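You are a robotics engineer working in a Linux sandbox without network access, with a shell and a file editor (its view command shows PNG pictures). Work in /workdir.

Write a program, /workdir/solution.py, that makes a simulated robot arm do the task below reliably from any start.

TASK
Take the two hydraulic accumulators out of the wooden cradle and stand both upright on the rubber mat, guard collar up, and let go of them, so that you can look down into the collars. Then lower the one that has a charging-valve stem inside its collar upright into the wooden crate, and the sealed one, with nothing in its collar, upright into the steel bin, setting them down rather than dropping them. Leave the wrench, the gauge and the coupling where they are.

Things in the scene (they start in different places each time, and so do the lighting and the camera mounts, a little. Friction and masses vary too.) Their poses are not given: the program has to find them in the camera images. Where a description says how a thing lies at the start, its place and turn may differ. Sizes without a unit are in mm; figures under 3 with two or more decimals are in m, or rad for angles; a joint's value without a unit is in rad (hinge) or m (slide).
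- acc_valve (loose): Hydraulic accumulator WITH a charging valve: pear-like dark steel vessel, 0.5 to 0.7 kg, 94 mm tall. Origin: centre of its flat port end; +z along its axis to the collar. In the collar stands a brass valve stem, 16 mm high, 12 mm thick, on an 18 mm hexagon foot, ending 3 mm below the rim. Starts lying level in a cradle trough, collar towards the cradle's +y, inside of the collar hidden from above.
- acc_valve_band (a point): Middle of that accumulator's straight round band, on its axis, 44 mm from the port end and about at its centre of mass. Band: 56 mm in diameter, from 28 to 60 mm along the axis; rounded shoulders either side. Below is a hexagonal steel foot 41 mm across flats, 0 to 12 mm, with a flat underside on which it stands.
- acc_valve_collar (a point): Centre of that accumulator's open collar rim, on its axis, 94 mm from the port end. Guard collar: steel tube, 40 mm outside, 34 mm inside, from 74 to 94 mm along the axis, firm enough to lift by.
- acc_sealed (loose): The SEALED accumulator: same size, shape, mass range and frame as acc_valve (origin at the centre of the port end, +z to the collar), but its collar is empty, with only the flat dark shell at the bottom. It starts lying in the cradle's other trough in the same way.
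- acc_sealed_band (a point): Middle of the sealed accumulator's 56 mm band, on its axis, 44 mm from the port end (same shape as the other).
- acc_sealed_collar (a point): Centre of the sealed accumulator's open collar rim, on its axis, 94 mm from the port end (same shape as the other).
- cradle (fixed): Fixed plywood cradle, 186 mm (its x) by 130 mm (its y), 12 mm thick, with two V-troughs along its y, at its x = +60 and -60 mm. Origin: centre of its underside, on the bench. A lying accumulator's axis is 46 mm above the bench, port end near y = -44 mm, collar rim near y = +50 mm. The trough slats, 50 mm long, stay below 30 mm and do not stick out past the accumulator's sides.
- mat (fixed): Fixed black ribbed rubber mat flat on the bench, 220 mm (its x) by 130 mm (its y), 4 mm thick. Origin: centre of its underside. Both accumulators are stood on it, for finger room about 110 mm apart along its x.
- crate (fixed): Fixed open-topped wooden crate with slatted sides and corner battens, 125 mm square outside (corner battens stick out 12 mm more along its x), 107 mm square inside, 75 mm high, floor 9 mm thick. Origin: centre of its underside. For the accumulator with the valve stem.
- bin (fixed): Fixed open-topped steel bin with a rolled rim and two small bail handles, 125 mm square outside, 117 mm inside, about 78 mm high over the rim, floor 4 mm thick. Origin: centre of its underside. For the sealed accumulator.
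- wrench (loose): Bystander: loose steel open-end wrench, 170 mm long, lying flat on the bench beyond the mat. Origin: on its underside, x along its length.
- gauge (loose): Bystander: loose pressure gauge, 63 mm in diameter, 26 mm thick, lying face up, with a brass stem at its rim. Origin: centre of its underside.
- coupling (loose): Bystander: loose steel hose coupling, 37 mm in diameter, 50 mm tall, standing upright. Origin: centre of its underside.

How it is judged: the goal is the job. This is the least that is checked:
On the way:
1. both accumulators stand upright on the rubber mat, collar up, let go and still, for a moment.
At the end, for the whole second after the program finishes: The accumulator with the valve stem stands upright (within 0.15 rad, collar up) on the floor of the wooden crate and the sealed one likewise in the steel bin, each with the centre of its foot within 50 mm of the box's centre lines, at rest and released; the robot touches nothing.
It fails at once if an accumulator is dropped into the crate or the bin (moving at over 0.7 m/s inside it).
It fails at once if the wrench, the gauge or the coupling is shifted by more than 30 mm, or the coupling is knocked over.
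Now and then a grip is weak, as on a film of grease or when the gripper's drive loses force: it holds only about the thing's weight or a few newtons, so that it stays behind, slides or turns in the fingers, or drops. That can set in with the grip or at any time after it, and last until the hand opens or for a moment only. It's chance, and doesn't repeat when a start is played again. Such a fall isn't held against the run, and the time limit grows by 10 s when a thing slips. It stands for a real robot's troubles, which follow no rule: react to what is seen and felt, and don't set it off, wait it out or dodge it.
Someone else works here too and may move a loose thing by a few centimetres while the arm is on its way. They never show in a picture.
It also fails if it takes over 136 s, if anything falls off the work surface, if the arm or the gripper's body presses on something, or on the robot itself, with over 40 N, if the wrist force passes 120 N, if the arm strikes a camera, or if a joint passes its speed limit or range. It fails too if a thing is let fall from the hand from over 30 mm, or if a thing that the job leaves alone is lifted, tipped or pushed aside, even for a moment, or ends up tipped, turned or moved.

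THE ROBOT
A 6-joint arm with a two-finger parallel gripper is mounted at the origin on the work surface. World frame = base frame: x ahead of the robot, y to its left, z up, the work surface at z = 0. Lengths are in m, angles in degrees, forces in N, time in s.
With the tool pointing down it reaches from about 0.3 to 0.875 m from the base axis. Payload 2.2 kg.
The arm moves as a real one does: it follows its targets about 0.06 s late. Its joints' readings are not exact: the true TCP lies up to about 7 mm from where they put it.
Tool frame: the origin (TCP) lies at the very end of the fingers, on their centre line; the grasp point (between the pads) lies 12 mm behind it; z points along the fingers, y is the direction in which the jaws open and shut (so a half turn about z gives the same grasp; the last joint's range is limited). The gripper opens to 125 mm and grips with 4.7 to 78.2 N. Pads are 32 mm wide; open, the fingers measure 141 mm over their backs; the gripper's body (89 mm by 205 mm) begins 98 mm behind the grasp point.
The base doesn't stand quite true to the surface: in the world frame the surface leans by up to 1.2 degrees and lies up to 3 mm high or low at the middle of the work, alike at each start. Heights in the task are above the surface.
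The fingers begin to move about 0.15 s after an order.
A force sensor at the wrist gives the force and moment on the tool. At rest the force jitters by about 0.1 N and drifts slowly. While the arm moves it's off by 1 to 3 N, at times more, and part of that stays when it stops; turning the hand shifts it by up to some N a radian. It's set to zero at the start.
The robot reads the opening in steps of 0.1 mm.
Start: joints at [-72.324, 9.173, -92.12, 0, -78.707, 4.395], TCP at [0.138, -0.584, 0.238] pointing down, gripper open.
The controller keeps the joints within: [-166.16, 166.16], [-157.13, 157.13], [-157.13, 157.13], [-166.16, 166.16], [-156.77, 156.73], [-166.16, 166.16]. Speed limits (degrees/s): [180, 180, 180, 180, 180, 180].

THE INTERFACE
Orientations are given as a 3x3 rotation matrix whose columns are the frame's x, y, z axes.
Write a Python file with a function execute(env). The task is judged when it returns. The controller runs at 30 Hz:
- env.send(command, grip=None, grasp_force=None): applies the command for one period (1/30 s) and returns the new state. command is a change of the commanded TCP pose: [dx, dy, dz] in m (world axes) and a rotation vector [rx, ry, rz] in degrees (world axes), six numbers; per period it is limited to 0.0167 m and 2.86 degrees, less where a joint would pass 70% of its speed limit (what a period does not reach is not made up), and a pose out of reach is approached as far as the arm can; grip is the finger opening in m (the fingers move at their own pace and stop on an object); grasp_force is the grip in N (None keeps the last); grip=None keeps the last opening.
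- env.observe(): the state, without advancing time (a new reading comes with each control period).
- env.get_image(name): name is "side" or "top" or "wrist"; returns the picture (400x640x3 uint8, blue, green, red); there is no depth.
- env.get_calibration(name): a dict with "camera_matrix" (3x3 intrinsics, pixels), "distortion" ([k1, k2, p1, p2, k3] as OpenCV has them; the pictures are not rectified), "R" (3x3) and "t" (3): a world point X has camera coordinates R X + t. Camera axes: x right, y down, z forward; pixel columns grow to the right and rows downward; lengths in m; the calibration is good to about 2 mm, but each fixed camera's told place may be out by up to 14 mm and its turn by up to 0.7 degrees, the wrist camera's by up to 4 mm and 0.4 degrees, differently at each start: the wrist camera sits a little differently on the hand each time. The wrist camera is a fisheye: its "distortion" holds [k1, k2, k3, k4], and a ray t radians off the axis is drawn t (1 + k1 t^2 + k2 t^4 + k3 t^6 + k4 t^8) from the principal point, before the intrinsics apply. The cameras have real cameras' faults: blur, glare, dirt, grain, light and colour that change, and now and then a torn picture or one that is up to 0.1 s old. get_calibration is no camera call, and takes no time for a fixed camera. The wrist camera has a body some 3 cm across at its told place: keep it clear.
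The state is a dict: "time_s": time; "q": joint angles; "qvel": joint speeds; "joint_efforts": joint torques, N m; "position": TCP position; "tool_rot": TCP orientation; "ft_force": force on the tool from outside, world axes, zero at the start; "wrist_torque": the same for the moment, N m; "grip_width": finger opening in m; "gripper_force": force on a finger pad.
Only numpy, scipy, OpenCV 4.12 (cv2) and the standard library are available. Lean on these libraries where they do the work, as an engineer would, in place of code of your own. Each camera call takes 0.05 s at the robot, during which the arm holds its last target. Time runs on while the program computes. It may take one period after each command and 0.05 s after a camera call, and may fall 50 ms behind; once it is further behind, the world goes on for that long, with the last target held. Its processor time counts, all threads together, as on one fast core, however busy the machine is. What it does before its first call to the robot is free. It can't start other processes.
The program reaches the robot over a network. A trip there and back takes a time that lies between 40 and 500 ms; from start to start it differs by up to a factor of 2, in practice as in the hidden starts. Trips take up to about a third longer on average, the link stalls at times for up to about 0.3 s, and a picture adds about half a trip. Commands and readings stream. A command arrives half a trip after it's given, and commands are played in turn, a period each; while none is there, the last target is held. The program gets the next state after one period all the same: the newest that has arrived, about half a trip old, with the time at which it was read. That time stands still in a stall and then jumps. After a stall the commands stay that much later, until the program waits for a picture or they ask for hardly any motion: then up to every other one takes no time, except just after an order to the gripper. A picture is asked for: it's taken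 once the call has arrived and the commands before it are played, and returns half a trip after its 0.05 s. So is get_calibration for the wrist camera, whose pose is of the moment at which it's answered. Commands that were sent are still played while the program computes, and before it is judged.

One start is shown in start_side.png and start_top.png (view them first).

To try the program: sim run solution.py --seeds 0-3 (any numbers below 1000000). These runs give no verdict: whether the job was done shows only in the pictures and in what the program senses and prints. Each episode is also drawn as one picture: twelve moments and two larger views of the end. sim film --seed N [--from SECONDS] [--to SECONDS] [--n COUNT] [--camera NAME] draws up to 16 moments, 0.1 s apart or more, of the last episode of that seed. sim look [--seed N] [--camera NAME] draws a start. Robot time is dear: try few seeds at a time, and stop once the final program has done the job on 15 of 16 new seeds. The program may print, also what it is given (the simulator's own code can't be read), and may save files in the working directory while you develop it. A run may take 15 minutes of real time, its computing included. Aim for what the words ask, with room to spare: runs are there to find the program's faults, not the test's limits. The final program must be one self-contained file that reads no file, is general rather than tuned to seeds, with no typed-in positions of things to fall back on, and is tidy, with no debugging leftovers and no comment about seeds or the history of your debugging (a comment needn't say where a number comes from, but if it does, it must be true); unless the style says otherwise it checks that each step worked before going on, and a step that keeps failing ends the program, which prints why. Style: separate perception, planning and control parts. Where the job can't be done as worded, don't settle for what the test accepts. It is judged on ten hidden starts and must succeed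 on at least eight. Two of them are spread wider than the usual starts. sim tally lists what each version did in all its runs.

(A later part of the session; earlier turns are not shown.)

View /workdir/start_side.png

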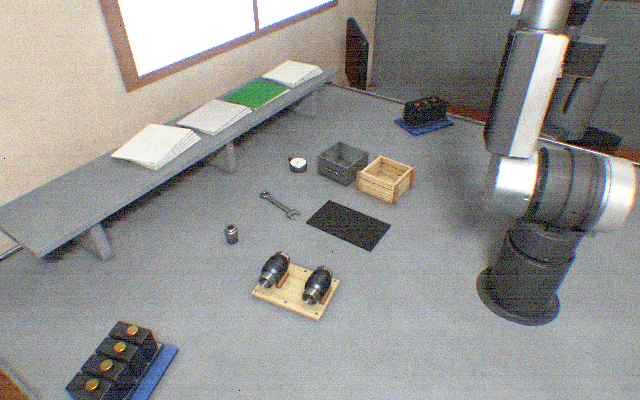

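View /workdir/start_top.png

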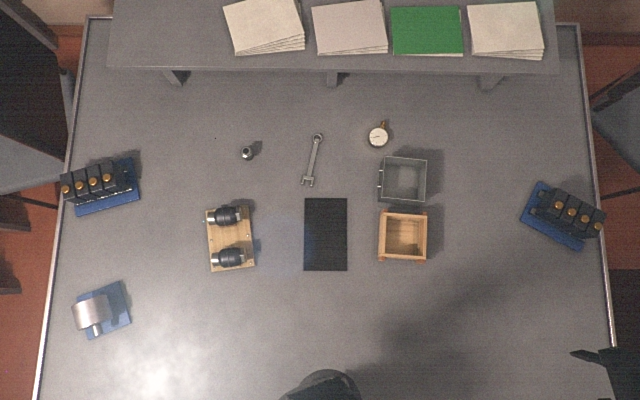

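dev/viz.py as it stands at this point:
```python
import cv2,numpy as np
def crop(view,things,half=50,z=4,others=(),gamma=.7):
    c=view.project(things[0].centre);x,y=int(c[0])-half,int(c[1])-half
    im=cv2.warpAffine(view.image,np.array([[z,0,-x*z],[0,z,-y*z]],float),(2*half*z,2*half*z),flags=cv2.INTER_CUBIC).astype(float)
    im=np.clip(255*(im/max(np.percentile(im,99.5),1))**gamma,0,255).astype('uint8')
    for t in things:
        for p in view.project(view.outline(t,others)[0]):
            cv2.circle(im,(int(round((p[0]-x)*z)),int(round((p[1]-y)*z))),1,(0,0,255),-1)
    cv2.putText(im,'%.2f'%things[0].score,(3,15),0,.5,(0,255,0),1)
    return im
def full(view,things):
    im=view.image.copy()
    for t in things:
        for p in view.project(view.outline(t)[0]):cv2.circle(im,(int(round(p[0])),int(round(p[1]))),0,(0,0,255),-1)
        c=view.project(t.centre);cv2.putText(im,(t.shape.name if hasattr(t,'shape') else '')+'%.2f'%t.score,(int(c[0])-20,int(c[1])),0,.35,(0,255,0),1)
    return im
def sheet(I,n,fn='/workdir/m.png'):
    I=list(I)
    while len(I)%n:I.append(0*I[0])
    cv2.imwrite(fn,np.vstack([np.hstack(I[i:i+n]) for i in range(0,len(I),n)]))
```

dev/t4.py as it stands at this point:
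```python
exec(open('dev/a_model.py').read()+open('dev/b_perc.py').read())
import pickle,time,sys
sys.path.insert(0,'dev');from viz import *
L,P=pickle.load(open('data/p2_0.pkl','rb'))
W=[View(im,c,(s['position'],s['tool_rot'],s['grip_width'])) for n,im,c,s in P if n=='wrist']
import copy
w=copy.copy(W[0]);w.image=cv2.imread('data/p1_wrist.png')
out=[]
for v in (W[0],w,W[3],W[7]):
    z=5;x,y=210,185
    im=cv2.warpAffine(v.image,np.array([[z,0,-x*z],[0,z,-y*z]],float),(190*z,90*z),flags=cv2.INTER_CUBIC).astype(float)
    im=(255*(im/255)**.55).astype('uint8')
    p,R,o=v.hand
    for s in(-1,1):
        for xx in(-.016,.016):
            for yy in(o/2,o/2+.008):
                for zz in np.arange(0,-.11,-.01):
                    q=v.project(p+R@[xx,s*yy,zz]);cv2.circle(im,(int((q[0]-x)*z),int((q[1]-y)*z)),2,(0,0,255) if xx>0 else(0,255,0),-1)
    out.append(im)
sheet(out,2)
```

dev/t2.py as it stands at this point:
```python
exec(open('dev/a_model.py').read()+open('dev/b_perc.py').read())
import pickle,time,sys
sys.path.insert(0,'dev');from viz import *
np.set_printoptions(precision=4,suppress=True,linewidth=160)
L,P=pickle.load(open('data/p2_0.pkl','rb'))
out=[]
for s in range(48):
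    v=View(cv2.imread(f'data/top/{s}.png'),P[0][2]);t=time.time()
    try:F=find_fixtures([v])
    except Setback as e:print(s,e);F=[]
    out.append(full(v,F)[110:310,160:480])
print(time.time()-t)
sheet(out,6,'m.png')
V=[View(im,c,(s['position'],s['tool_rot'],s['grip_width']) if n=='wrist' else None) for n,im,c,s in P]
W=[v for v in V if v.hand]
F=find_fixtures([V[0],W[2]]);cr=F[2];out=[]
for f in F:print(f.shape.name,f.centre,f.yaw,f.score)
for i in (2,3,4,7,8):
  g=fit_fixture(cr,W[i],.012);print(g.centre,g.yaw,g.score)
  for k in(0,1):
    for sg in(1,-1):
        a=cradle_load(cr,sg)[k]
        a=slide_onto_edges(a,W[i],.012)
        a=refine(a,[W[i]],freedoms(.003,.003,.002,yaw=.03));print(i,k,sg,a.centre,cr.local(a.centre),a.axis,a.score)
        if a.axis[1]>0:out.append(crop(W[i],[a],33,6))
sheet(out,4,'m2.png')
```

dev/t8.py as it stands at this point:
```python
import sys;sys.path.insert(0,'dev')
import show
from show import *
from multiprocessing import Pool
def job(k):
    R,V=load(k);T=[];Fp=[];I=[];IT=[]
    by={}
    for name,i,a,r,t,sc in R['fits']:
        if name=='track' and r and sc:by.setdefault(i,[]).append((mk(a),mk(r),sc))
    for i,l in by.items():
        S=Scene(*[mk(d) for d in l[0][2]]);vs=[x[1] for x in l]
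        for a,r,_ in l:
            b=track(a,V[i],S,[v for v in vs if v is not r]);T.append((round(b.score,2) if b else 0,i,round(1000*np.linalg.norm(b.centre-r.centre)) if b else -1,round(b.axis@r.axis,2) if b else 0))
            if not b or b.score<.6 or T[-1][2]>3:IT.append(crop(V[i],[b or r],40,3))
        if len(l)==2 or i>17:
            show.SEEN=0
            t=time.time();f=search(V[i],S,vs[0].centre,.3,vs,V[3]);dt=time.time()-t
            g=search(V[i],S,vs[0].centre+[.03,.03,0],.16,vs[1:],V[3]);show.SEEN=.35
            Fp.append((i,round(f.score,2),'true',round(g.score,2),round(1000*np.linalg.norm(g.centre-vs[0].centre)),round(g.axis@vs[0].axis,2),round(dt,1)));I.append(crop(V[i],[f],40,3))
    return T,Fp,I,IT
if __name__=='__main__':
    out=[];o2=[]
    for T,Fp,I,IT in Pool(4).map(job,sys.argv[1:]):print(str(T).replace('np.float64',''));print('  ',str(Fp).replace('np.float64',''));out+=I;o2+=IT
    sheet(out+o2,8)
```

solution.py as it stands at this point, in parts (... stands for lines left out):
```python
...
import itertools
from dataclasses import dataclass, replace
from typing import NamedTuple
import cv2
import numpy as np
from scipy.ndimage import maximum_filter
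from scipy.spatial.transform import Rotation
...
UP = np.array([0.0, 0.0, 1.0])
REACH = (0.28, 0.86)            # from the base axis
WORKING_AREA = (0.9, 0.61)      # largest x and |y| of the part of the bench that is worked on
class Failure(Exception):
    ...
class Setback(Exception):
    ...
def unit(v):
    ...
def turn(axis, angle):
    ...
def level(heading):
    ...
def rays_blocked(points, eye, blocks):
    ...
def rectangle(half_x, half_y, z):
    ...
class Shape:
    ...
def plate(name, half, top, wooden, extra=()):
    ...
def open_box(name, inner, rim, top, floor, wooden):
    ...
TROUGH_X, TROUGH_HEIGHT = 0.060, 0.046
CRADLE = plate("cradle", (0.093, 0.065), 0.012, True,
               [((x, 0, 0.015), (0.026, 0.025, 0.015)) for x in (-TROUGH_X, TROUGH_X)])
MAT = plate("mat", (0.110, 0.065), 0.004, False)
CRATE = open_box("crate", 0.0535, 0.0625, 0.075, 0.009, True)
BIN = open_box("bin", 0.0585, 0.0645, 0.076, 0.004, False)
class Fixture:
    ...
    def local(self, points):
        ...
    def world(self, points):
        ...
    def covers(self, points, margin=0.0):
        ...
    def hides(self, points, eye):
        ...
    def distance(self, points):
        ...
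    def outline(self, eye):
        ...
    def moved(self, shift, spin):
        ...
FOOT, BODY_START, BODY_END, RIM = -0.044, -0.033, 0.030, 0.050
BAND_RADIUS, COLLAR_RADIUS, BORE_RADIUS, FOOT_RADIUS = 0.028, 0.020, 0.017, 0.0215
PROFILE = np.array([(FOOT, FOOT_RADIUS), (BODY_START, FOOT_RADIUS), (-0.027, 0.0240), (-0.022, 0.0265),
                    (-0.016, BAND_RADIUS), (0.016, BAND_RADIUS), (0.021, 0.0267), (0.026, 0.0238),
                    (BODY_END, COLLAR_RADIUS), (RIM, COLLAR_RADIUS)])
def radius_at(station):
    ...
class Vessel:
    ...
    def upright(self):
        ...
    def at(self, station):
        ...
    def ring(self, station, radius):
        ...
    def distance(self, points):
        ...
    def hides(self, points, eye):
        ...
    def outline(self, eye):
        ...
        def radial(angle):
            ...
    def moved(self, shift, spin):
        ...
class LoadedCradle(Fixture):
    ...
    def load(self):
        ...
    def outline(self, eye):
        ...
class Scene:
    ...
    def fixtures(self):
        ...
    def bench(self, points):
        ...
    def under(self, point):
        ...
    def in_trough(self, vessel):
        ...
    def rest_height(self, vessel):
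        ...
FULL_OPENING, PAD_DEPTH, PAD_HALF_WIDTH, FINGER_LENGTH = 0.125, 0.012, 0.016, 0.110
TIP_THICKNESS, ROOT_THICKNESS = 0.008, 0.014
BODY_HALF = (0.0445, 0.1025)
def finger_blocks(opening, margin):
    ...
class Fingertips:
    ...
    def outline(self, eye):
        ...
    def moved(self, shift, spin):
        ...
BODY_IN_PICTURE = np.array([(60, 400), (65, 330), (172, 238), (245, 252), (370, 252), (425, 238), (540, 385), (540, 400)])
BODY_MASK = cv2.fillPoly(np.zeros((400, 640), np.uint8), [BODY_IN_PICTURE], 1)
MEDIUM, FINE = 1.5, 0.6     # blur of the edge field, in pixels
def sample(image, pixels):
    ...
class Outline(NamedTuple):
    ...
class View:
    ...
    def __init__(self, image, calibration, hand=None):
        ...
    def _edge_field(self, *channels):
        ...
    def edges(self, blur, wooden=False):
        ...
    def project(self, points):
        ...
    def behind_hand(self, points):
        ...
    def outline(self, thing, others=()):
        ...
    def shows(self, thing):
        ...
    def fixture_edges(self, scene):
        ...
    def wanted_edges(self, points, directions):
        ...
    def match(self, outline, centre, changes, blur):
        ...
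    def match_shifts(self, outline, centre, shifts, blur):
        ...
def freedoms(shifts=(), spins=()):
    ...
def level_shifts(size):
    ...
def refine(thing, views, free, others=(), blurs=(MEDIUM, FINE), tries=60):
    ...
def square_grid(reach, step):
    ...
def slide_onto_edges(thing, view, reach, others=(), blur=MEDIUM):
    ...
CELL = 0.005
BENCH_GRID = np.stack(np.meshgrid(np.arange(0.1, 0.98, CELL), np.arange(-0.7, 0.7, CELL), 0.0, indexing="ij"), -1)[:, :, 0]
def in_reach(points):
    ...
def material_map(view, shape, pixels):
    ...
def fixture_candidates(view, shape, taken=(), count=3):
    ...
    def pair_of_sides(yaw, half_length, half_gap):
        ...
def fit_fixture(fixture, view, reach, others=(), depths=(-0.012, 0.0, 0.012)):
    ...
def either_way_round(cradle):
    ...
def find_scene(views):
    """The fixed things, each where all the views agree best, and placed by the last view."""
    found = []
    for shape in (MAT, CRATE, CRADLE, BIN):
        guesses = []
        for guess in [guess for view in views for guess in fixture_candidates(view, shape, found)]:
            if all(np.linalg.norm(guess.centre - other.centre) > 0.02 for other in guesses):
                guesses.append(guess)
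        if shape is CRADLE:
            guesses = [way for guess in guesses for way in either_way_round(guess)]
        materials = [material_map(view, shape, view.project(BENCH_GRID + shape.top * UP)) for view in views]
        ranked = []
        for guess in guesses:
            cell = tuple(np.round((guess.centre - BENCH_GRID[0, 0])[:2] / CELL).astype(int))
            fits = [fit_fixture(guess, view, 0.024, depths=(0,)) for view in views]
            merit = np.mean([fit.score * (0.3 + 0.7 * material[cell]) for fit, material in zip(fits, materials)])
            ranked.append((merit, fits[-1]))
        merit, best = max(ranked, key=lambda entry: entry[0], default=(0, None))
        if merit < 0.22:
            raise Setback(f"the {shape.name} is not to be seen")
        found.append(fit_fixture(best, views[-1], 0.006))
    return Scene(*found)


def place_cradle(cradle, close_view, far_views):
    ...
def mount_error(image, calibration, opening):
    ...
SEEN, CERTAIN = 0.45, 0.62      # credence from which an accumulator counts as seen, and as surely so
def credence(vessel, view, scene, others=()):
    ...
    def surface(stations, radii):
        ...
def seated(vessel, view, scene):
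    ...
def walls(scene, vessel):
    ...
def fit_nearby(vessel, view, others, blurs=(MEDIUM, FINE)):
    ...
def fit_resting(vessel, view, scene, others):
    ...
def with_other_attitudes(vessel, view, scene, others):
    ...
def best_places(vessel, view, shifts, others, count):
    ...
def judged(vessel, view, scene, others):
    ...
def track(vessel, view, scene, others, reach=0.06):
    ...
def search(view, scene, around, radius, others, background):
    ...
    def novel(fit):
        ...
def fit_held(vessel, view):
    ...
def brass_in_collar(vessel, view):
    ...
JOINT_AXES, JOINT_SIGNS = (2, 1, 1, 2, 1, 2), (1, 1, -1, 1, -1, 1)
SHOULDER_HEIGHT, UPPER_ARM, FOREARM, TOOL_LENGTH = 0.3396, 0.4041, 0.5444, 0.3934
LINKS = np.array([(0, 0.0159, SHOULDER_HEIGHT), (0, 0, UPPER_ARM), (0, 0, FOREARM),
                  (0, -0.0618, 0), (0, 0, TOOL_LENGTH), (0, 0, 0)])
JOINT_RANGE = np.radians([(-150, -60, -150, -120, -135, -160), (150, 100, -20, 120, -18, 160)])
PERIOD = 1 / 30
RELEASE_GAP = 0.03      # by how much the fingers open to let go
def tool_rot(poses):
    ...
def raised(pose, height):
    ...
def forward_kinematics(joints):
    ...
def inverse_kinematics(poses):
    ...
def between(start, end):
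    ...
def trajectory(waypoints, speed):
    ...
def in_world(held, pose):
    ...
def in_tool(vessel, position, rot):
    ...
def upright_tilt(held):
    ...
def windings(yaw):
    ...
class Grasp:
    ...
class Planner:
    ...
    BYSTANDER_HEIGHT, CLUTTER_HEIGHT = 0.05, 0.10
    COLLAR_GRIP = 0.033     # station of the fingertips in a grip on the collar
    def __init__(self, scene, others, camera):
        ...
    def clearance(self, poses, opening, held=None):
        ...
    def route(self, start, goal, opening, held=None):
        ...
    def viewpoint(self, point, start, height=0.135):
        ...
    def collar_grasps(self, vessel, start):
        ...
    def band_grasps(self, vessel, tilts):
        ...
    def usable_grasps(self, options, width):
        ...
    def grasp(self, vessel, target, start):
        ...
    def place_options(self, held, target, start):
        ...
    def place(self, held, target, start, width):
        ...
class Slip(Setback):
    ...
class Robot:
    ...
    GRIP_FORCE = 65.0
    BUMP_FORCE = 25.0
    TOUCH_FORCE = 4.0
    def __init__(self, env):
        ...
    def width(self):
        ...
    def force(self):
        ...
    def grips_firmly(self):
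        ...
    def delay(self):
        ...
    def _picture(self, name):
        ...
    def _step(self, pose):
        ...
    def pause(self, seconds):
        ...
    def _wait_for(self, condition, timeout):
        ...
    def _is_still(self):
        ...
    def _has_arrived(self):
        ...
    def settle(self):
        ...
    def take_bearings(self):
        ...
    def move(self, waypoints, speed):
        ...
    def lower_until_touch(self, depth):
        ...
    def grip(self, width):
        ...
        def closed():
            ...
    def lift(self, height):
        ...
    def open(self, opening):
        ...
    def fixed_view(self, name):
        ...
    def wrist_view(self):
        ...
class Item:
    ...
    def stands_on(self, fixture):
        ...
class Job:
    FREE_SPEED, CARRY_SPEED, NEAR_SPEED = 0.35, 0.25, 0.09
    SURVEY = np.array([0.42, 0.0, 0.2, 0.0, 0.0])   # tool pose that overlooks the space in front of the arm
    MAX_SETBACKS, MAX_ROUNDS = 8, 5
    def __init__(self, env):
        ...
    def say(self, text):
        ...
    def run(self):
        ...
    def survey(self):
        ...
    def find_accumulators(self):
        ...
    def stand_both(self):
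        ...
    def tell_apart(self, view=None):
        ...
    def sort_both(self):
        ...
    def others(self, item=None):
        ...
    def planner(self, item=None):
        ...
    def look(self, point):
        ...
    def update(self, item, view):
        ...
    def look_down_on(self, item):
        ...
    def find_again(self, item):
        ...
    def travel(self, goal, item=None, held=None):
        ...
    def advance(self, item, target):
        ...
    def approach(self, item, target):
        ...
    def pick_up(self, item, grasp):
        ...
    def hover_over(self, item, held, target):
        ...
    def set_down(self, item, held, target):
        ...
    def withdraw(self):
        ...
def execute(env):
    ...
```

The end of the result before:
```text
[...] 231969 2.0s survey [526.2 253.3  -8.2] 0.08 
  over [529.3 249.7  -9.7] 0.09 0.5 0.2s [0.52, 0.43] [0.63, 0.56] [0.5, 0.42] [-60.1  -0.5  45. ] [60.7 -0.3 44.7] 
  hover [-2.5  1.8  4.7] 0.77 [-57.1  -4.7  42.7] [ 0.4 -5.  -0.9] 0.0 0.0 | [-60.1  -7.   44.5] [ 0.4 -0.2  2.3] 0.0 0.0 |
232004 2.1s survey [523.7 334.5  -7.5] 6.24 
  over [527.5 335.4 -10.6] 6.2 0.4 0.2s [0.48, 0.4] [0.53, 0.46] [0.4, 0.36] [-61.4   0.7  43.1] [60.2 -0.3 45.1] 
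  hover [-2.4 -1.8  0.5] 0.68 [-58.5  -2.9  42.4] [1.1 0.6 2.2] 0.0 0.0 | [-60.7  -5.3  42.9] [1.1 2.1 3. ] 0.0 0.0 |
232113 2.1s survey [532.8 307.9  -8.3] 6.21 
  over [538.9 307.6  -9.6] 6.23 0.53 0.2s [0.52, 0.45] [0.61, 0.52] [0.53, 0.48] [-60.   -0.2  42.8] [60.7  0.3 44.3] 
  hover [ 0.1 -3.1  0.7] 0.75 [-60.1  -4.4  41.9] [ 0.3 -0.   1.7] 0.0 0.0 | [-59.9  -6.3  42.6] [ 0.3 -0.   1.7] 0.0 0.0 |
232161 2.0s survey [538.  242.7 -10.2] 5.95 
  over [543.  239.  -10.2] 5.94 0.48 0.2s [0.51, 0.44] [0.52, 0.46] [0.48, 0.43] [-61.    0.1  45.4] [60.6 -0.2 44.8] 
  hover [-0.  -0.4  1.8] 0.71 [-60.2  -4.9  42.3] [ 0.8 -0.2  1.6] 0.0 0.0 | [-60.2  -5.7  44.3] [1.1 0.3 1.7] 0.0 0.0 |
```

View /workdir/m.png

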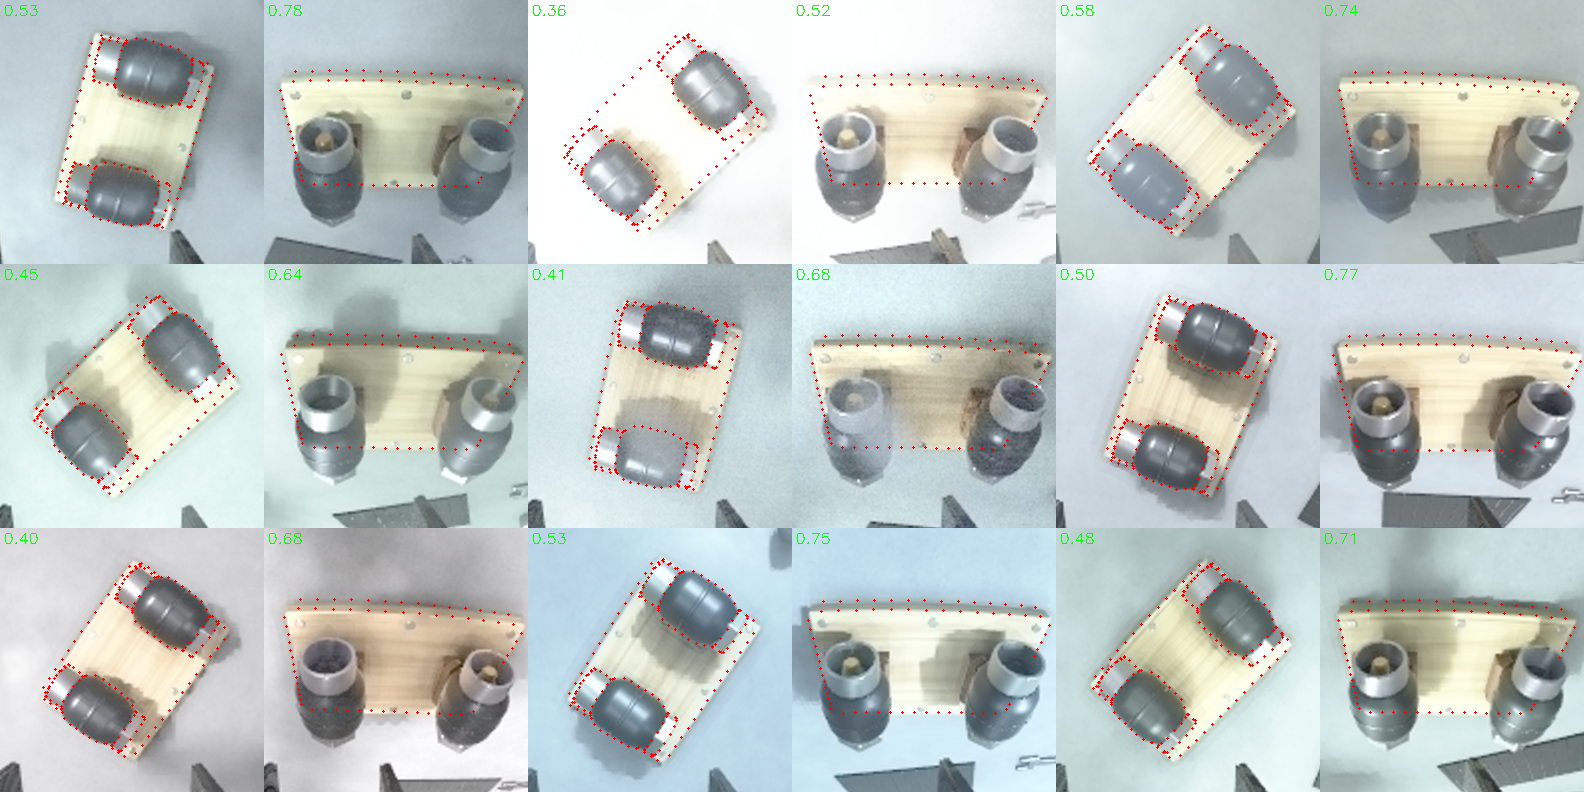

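```bash
cd /workdir; cat > dev/t11.py <<'E'
import sys;sys.path.insert(0,'dev')
src=open('solution.py').read().replace("        if merit < 0.22:","        M.append((round(merit,2),round(max([m for m,f in ranked if np.linalg.norm(f.centre-best.centre)>.04]+[0]),2)))\n        if merit < 0.0:")
exec(src);from viz import *
import pickle,glob
from multiprocessing import Pool
c0=pickle.load(open('data/p2_0.pkl','rb'))[1][0][2]
def top(s):
    global M;M=[];v=View(cv2.imread(f'data/top/{s}.png'),c0);S=find_scene([v]);return full(v,S.fixtures)[110:310,160:480],M
def run(f):
    global M;M=[];R=pickle.load(open(f,'rb'));V=[View(*v) for v in R['views'][:4]];find_scene([V[1],V[3]]);find_scene([V[2],V[3]]);return M
if __name__=='__main__':
    p=Pool(4);r=p.map(top,range(48));sheet([x[0] for x in r],6,'m2.png')
    print([(i,np.array(x[1]).tolist()) for i,x in enumerate(r) if min(a-b for a,b in x[1])<.08])
    for m in p.map(run,sorted(glob.glob('data/run_*'))):print(np.array(m).tolist())
E
export OMP_NUM_THREADS=1; python3 dev/t11.py; sed -i 's/show.SEEN=.35/show.SEEN=.45/' dev/t8.py; python3 dev/t8.py 230661 230767 230560 230726 231969 232113 | sed 's/, (1.0)//g'
```

View /workdir/m2.png

```text
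[(1, [[1.2100000381469727, 0.38999998569488525], [0.7300000190734863, 0.4000000059604645], [0.5199999809265137, 0.18000000715255737], [0.5099999904632568, 0.5]]), (8, [[1.0700000524520874, 0.38999998569488525], [0.7900000214576721, 0.4300000071525574], [0.5699999928474426, 0.2199999988079071], [0.5899999737739563, 0.5299999713897705]]), (9, [[1.1299999952316284, 0.4399999976158142], [0.6399999856948853, 0.15000000596046448], [0.20999999344348907, 0.15000000596046448], [0.6499999761581421, 0.2800000011920929]]), (10, [[1.1699999570846558, 0.3799999952316284], [0.6499999761581421, 0.41999998688697815], [0.47999998927116394, 0.2199999988079071], [0.5899999737739563, 0.5199999809265137]]), (11, [[1.1799999475479126, 0.3799999952316284], [0.4099999964237213, 0.36000001430511475], [0.17000000178813934, 0.17000000178813934], [0.5899999737739563, 0.5400000214576721]]), (18, [[1.190000057220459, 0.46000000834465027], [0.75, 0.18000000715255737], [0.23000000417232513, 0.17000000178813934], [0.6200000047683716, 0.4699999988079071]]), (22, [[1.1100000143051147, 0.4399999976158142], [0.7300000190734863, 0.4099999964237213], [0.5099999904632568, 0.15000000596046448], [0.4699999988079071, 0.4699999988079071]]), (34, [[1.2000000476837158, 0.4399999976158142], [0.7400000095367432, 0.4099999964237213], [0.49000000953674316, 0.1599999964237213], [0.5799999833106995, 0.5199999809265137]]), (38, [[1.2100000381469727, 0.4099999964237213], [0.7599999904632568, 0.4399999976158142], [0.550000011920929, 0.10999999940395355], [0.5699999928474426, 0.5199999809265137]]), (43, [[1.2000000476837158, 0.5199999809265137], [0.7300000190734863, 0.4099999964237213], [0.5600000023841858, 0.1599999964237213], [0.5400000214576721, 0.5199999809265137]]), (45, [[1.2100000381469727, 0.4099999964237213], [0.7400000095367432, 0.4300000071525574], [0.47999998927116394, 0.1599999964237213], [0.49000000953674316, 0.4300000071525574]])]
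[[1.2000000476837158, 0.3700000047683716], [0.7300000190734863, 0.25999999046325684], [0.5099999904632568, 0.20999999344348907], [0.6100000143051147, 0.41999998688697815], [1.2000000476837158, 0.38999998569488525], [0.7400000095367432, 0.23999999463558197], [0.6000000238418579, 0.1599999964237213], [0.6200000047683716, 0.28999999165534973]]
[[1.2100000381469727, 0.3700000047683716], [0.6700000166893005, 0.2800000011920929], [0.5199999809265137, 0.20000000298023224], [0.5799999833106995, 0.41999998688697815], [1.190000057220459, 0.36000001430511475], [0.6800000071525574, 0.20000000298023224], [0.5299999713897705, 0.36000001430511475], [0.5799999833106995, 0.3199999928474426]]
[[1.190000057220459, 0.41999998688697815], [0.6100000143051147, 0.20000000298023224], [0.33000001311302185, 0.07000000029802322], [0.699999988079071, 0.36000001430511475], [1.149999976158142, 0.44999998807907104], [0.6399999856948853, 0.20000000298023224], [0.3799999952316284, 0.03999999910593033], [0.7200000286102295, 0.23000000417232513]]
[[1.0700000524520874, 0.4399999976158142], [0.6700000166893005, 0.33000001311302185], [0.4699999988079071, 0.27000001072883606], [0.6399999856948853, 0.38999998569488525], [1.1399999856948853, 0.4399999976158142], [0.699999988079071, 0.23000000417232513], [0.5699999928474426, 0.12999999523162842], [0.6800000071525574, 0.25999999046325684]]
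[[1.059999942779541, 0.4099999964237213], [0.699999988079071, 0.27000001072883606], [0.4000000059604645, 0.20999999344348907], [0.7200000286102295, 0.38999998569488525], [1.190000057220459, 0.23000000417232513], [0.7300000190734863, 0.20999999344348907], [0.44999998807907104, 0.20999999344348907], [0.7599999904632568, 0.28999999165534973]]
[[1.1799999475479126, 0.4099999964237213], [0.7300000190734863, 0.3700000047683716], [0.5199999809265137, 0.17000000178813934], [0.6700000166893005, 0.4000000059604645], [1.149999976158142, 0.36000001430511475], [0.7099999785423279, 0.25], [0.5699999928474426, 0.09000000357627869], [0.6499999761581421, 0.33000001311302185]]
[[1.2100000381469727, 0.4699999988079071], [0.7099999785423279, 0.25999999046325684], [0.4699999988079071, 0.07999999821186066], [0.7099999785423279, 0.3799999952316284], [1.2000000476837158, 0.5], [0.7300000190734863, 0.25999999046325684], [0.46000000834465027, 0.12999999523162842], [0.699999988079071, 0.23000000417232513]]
[[1.190000057220459, 0.550000011920929], [0.7799999713897705, 0.33000001311302185], [0.550000011920929, 0.25], [0.7200000286102295, 0.4699999988079071], [1.190000057220459, 0.38999998569488525], [0.7599999904632568, 0.2199999988079071], [0.6000000238418579, 0.4099999964237213], [0.6899999976158142, 0.3400000035762787]]
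[[1.1799999475479126, 0.5199999809265137], [0.7599999904632568, 0.3400000035762787], [0.5099999904632568, 0.23000000417232513], [0.7300000190734863, 0.550000011920929], [0.9900000095367432, 0.46000000834465027], [0.6899999976158142, 0.20000000298023224], [0.5099999904632568, 0.17000000178813934], [0.6600000262260437, 0.2199999988079071]]
[(0.69, 4, 0), (0.74, 4, 1), (0.86, 5, 0), (0.86, 6, 3), (0.87, 8, 1), (0.82, 9, 2), (0.74, 10, 2), (0.95, 11, 1), (0.9, 11, 1), (0.9, 12, 0), (0.93, 13, 1), (0.76, 15, 0), (0.83, 16, 0), (1.0, 18, 0), (1.0, 19, 1)]
   [(4, 0.58, 'true', 0.67, 0, 2.5), (11, 0.22, 'true', 0.94, 2, 2.5), (18, 0.64, 'true', 1.0, 5, 2.0), (19, 0.74, 'true', 1.0, 0, 2.3)]
[(0.78, 4, 1), (0.68, 4, 0), (0.8, 5, 1), (0.87, 6, 0), (0.8, 8, 1), (0.83, 9, 0), (0.83, 11, 2), (0.87, 11, 0), (0.69, 12, 0), (0.73, 13, 0), (0.82, 15, 0), (0.7, 16, 1), (0.96, 18, 0), (0.95, 19, 0)]
   [(4, 0.29, 'true', 0.8, 1, 2.5), (11, 0.31, 'true', 0.83, 1, 2.6), (18, 0.37, 'true', 0.95, 2, 2.2), (19, 0.76, 'true', 0.95, 0, 2.4)]
[(0.67, 4, 1), (0.62, 4, 0), (0.82, 5, 1), (0.85, 6, 1), (0.8, 8, 1), (0.83, 9, 1), (0.79, 10, 3), (0.9, 11, 2), (0.83, 11, 0), (0.91, 12, 0), (0.92, 13, 0), (0.8, 15, 1), (0.77, 16, 0), (0.85, 18, 0), (0.95, 19, 1)]
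   [(4, 0.3, 'true', 0.67, 0, 2.6), (11, 0.38, 'true', 0.9, 1, 2.6), (18, 0.77, 'true', 0.85, 0, 2.2), (19, 0.48, 'true', 0.95, 1, 2.5)]
[(0.49, 4, 0), (0.69, 4, 0), (0.77, 5, 0), (0.85, 6, 0), (0.78, 8, 1), (0.82, 9, 1), (0.58, 10, 0), (0.74, 11, 1), (0.94, 11, 1), (0.73, 12, 0), (0.75, 13, 2), (0.85, 15, 0), (0.86, 16, 1), (0.97, 18, 0), (0.95, 19, 0)]
   [(4, 0.32, 'true', 0.5, 0, 2.5), (11, 0.43, 'true', 0.73, 2, 2.7), (18, 0.68, 'true', 0.97, 6, 2.5), (19, 0.9, 'true', 0.95, 0, 2.3)]
[(0.76, 4, 0), (0.72, 4, 1), (0.79, 5, 4), (0.83, 6, 0), (0.81, 8, 1), (0.83, 9, 0), (0.84, 11, 1), (0.83, 12, 1), (0.72, 13, 0), (0.9, 14, 0), (0.92, 14, 1), (0.85, 15, 1), (0.85, 16, 1), (0.92, 18, 0), (0.93, 19, 1), (0.98, 21, 0), (0.89, 22, 0)]
   [(4, 0.24, 'true', 0.77, 0, 2.4), (14, 0.58, 'true', 0.89, 1, 2.5), (18, 0.49, 'true', 0.92, 1, 2.4), (19, 0.56, 'true', 0.92, 2, 2.4), (21, 0.61, 'true', 0.97, 4, 2.3), (22, 0.38, 'true', 0.89, 0, 2.5)]
[(0.62, 4, 0), (0.69, 4, 0), (0.84, 5, 0), (0.71, 6, 0), (0.66, 7, 2), (0.89, 8, 1), (0.77, 9, 5), (0.81, 11, 0), (0.74, 12, 1), (0.63, 13, 0), (0.79, 14, 0), (0.87, 14, 1), (0.88, 15, 0), (0.89, 16, 0), (0.77, 18, 1), (0.81, 19, 2), (0.97, 21, 1), (0.93, 22, 0)]
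   [(4, 0.32, 'true', 0.61, 1, 2.6), (14, 0.38, 'true', 0.78, 2, 2.8), (18, 0.51, 'true', 0.76, 0, 2.4), (19, 0.48, 'true', 0.81, 1, 2.4), (21, 0.35, 'true', 0.98, 0, 2.1), (22, 0.84, 'true', 0.93, 0, 2.4)]
```

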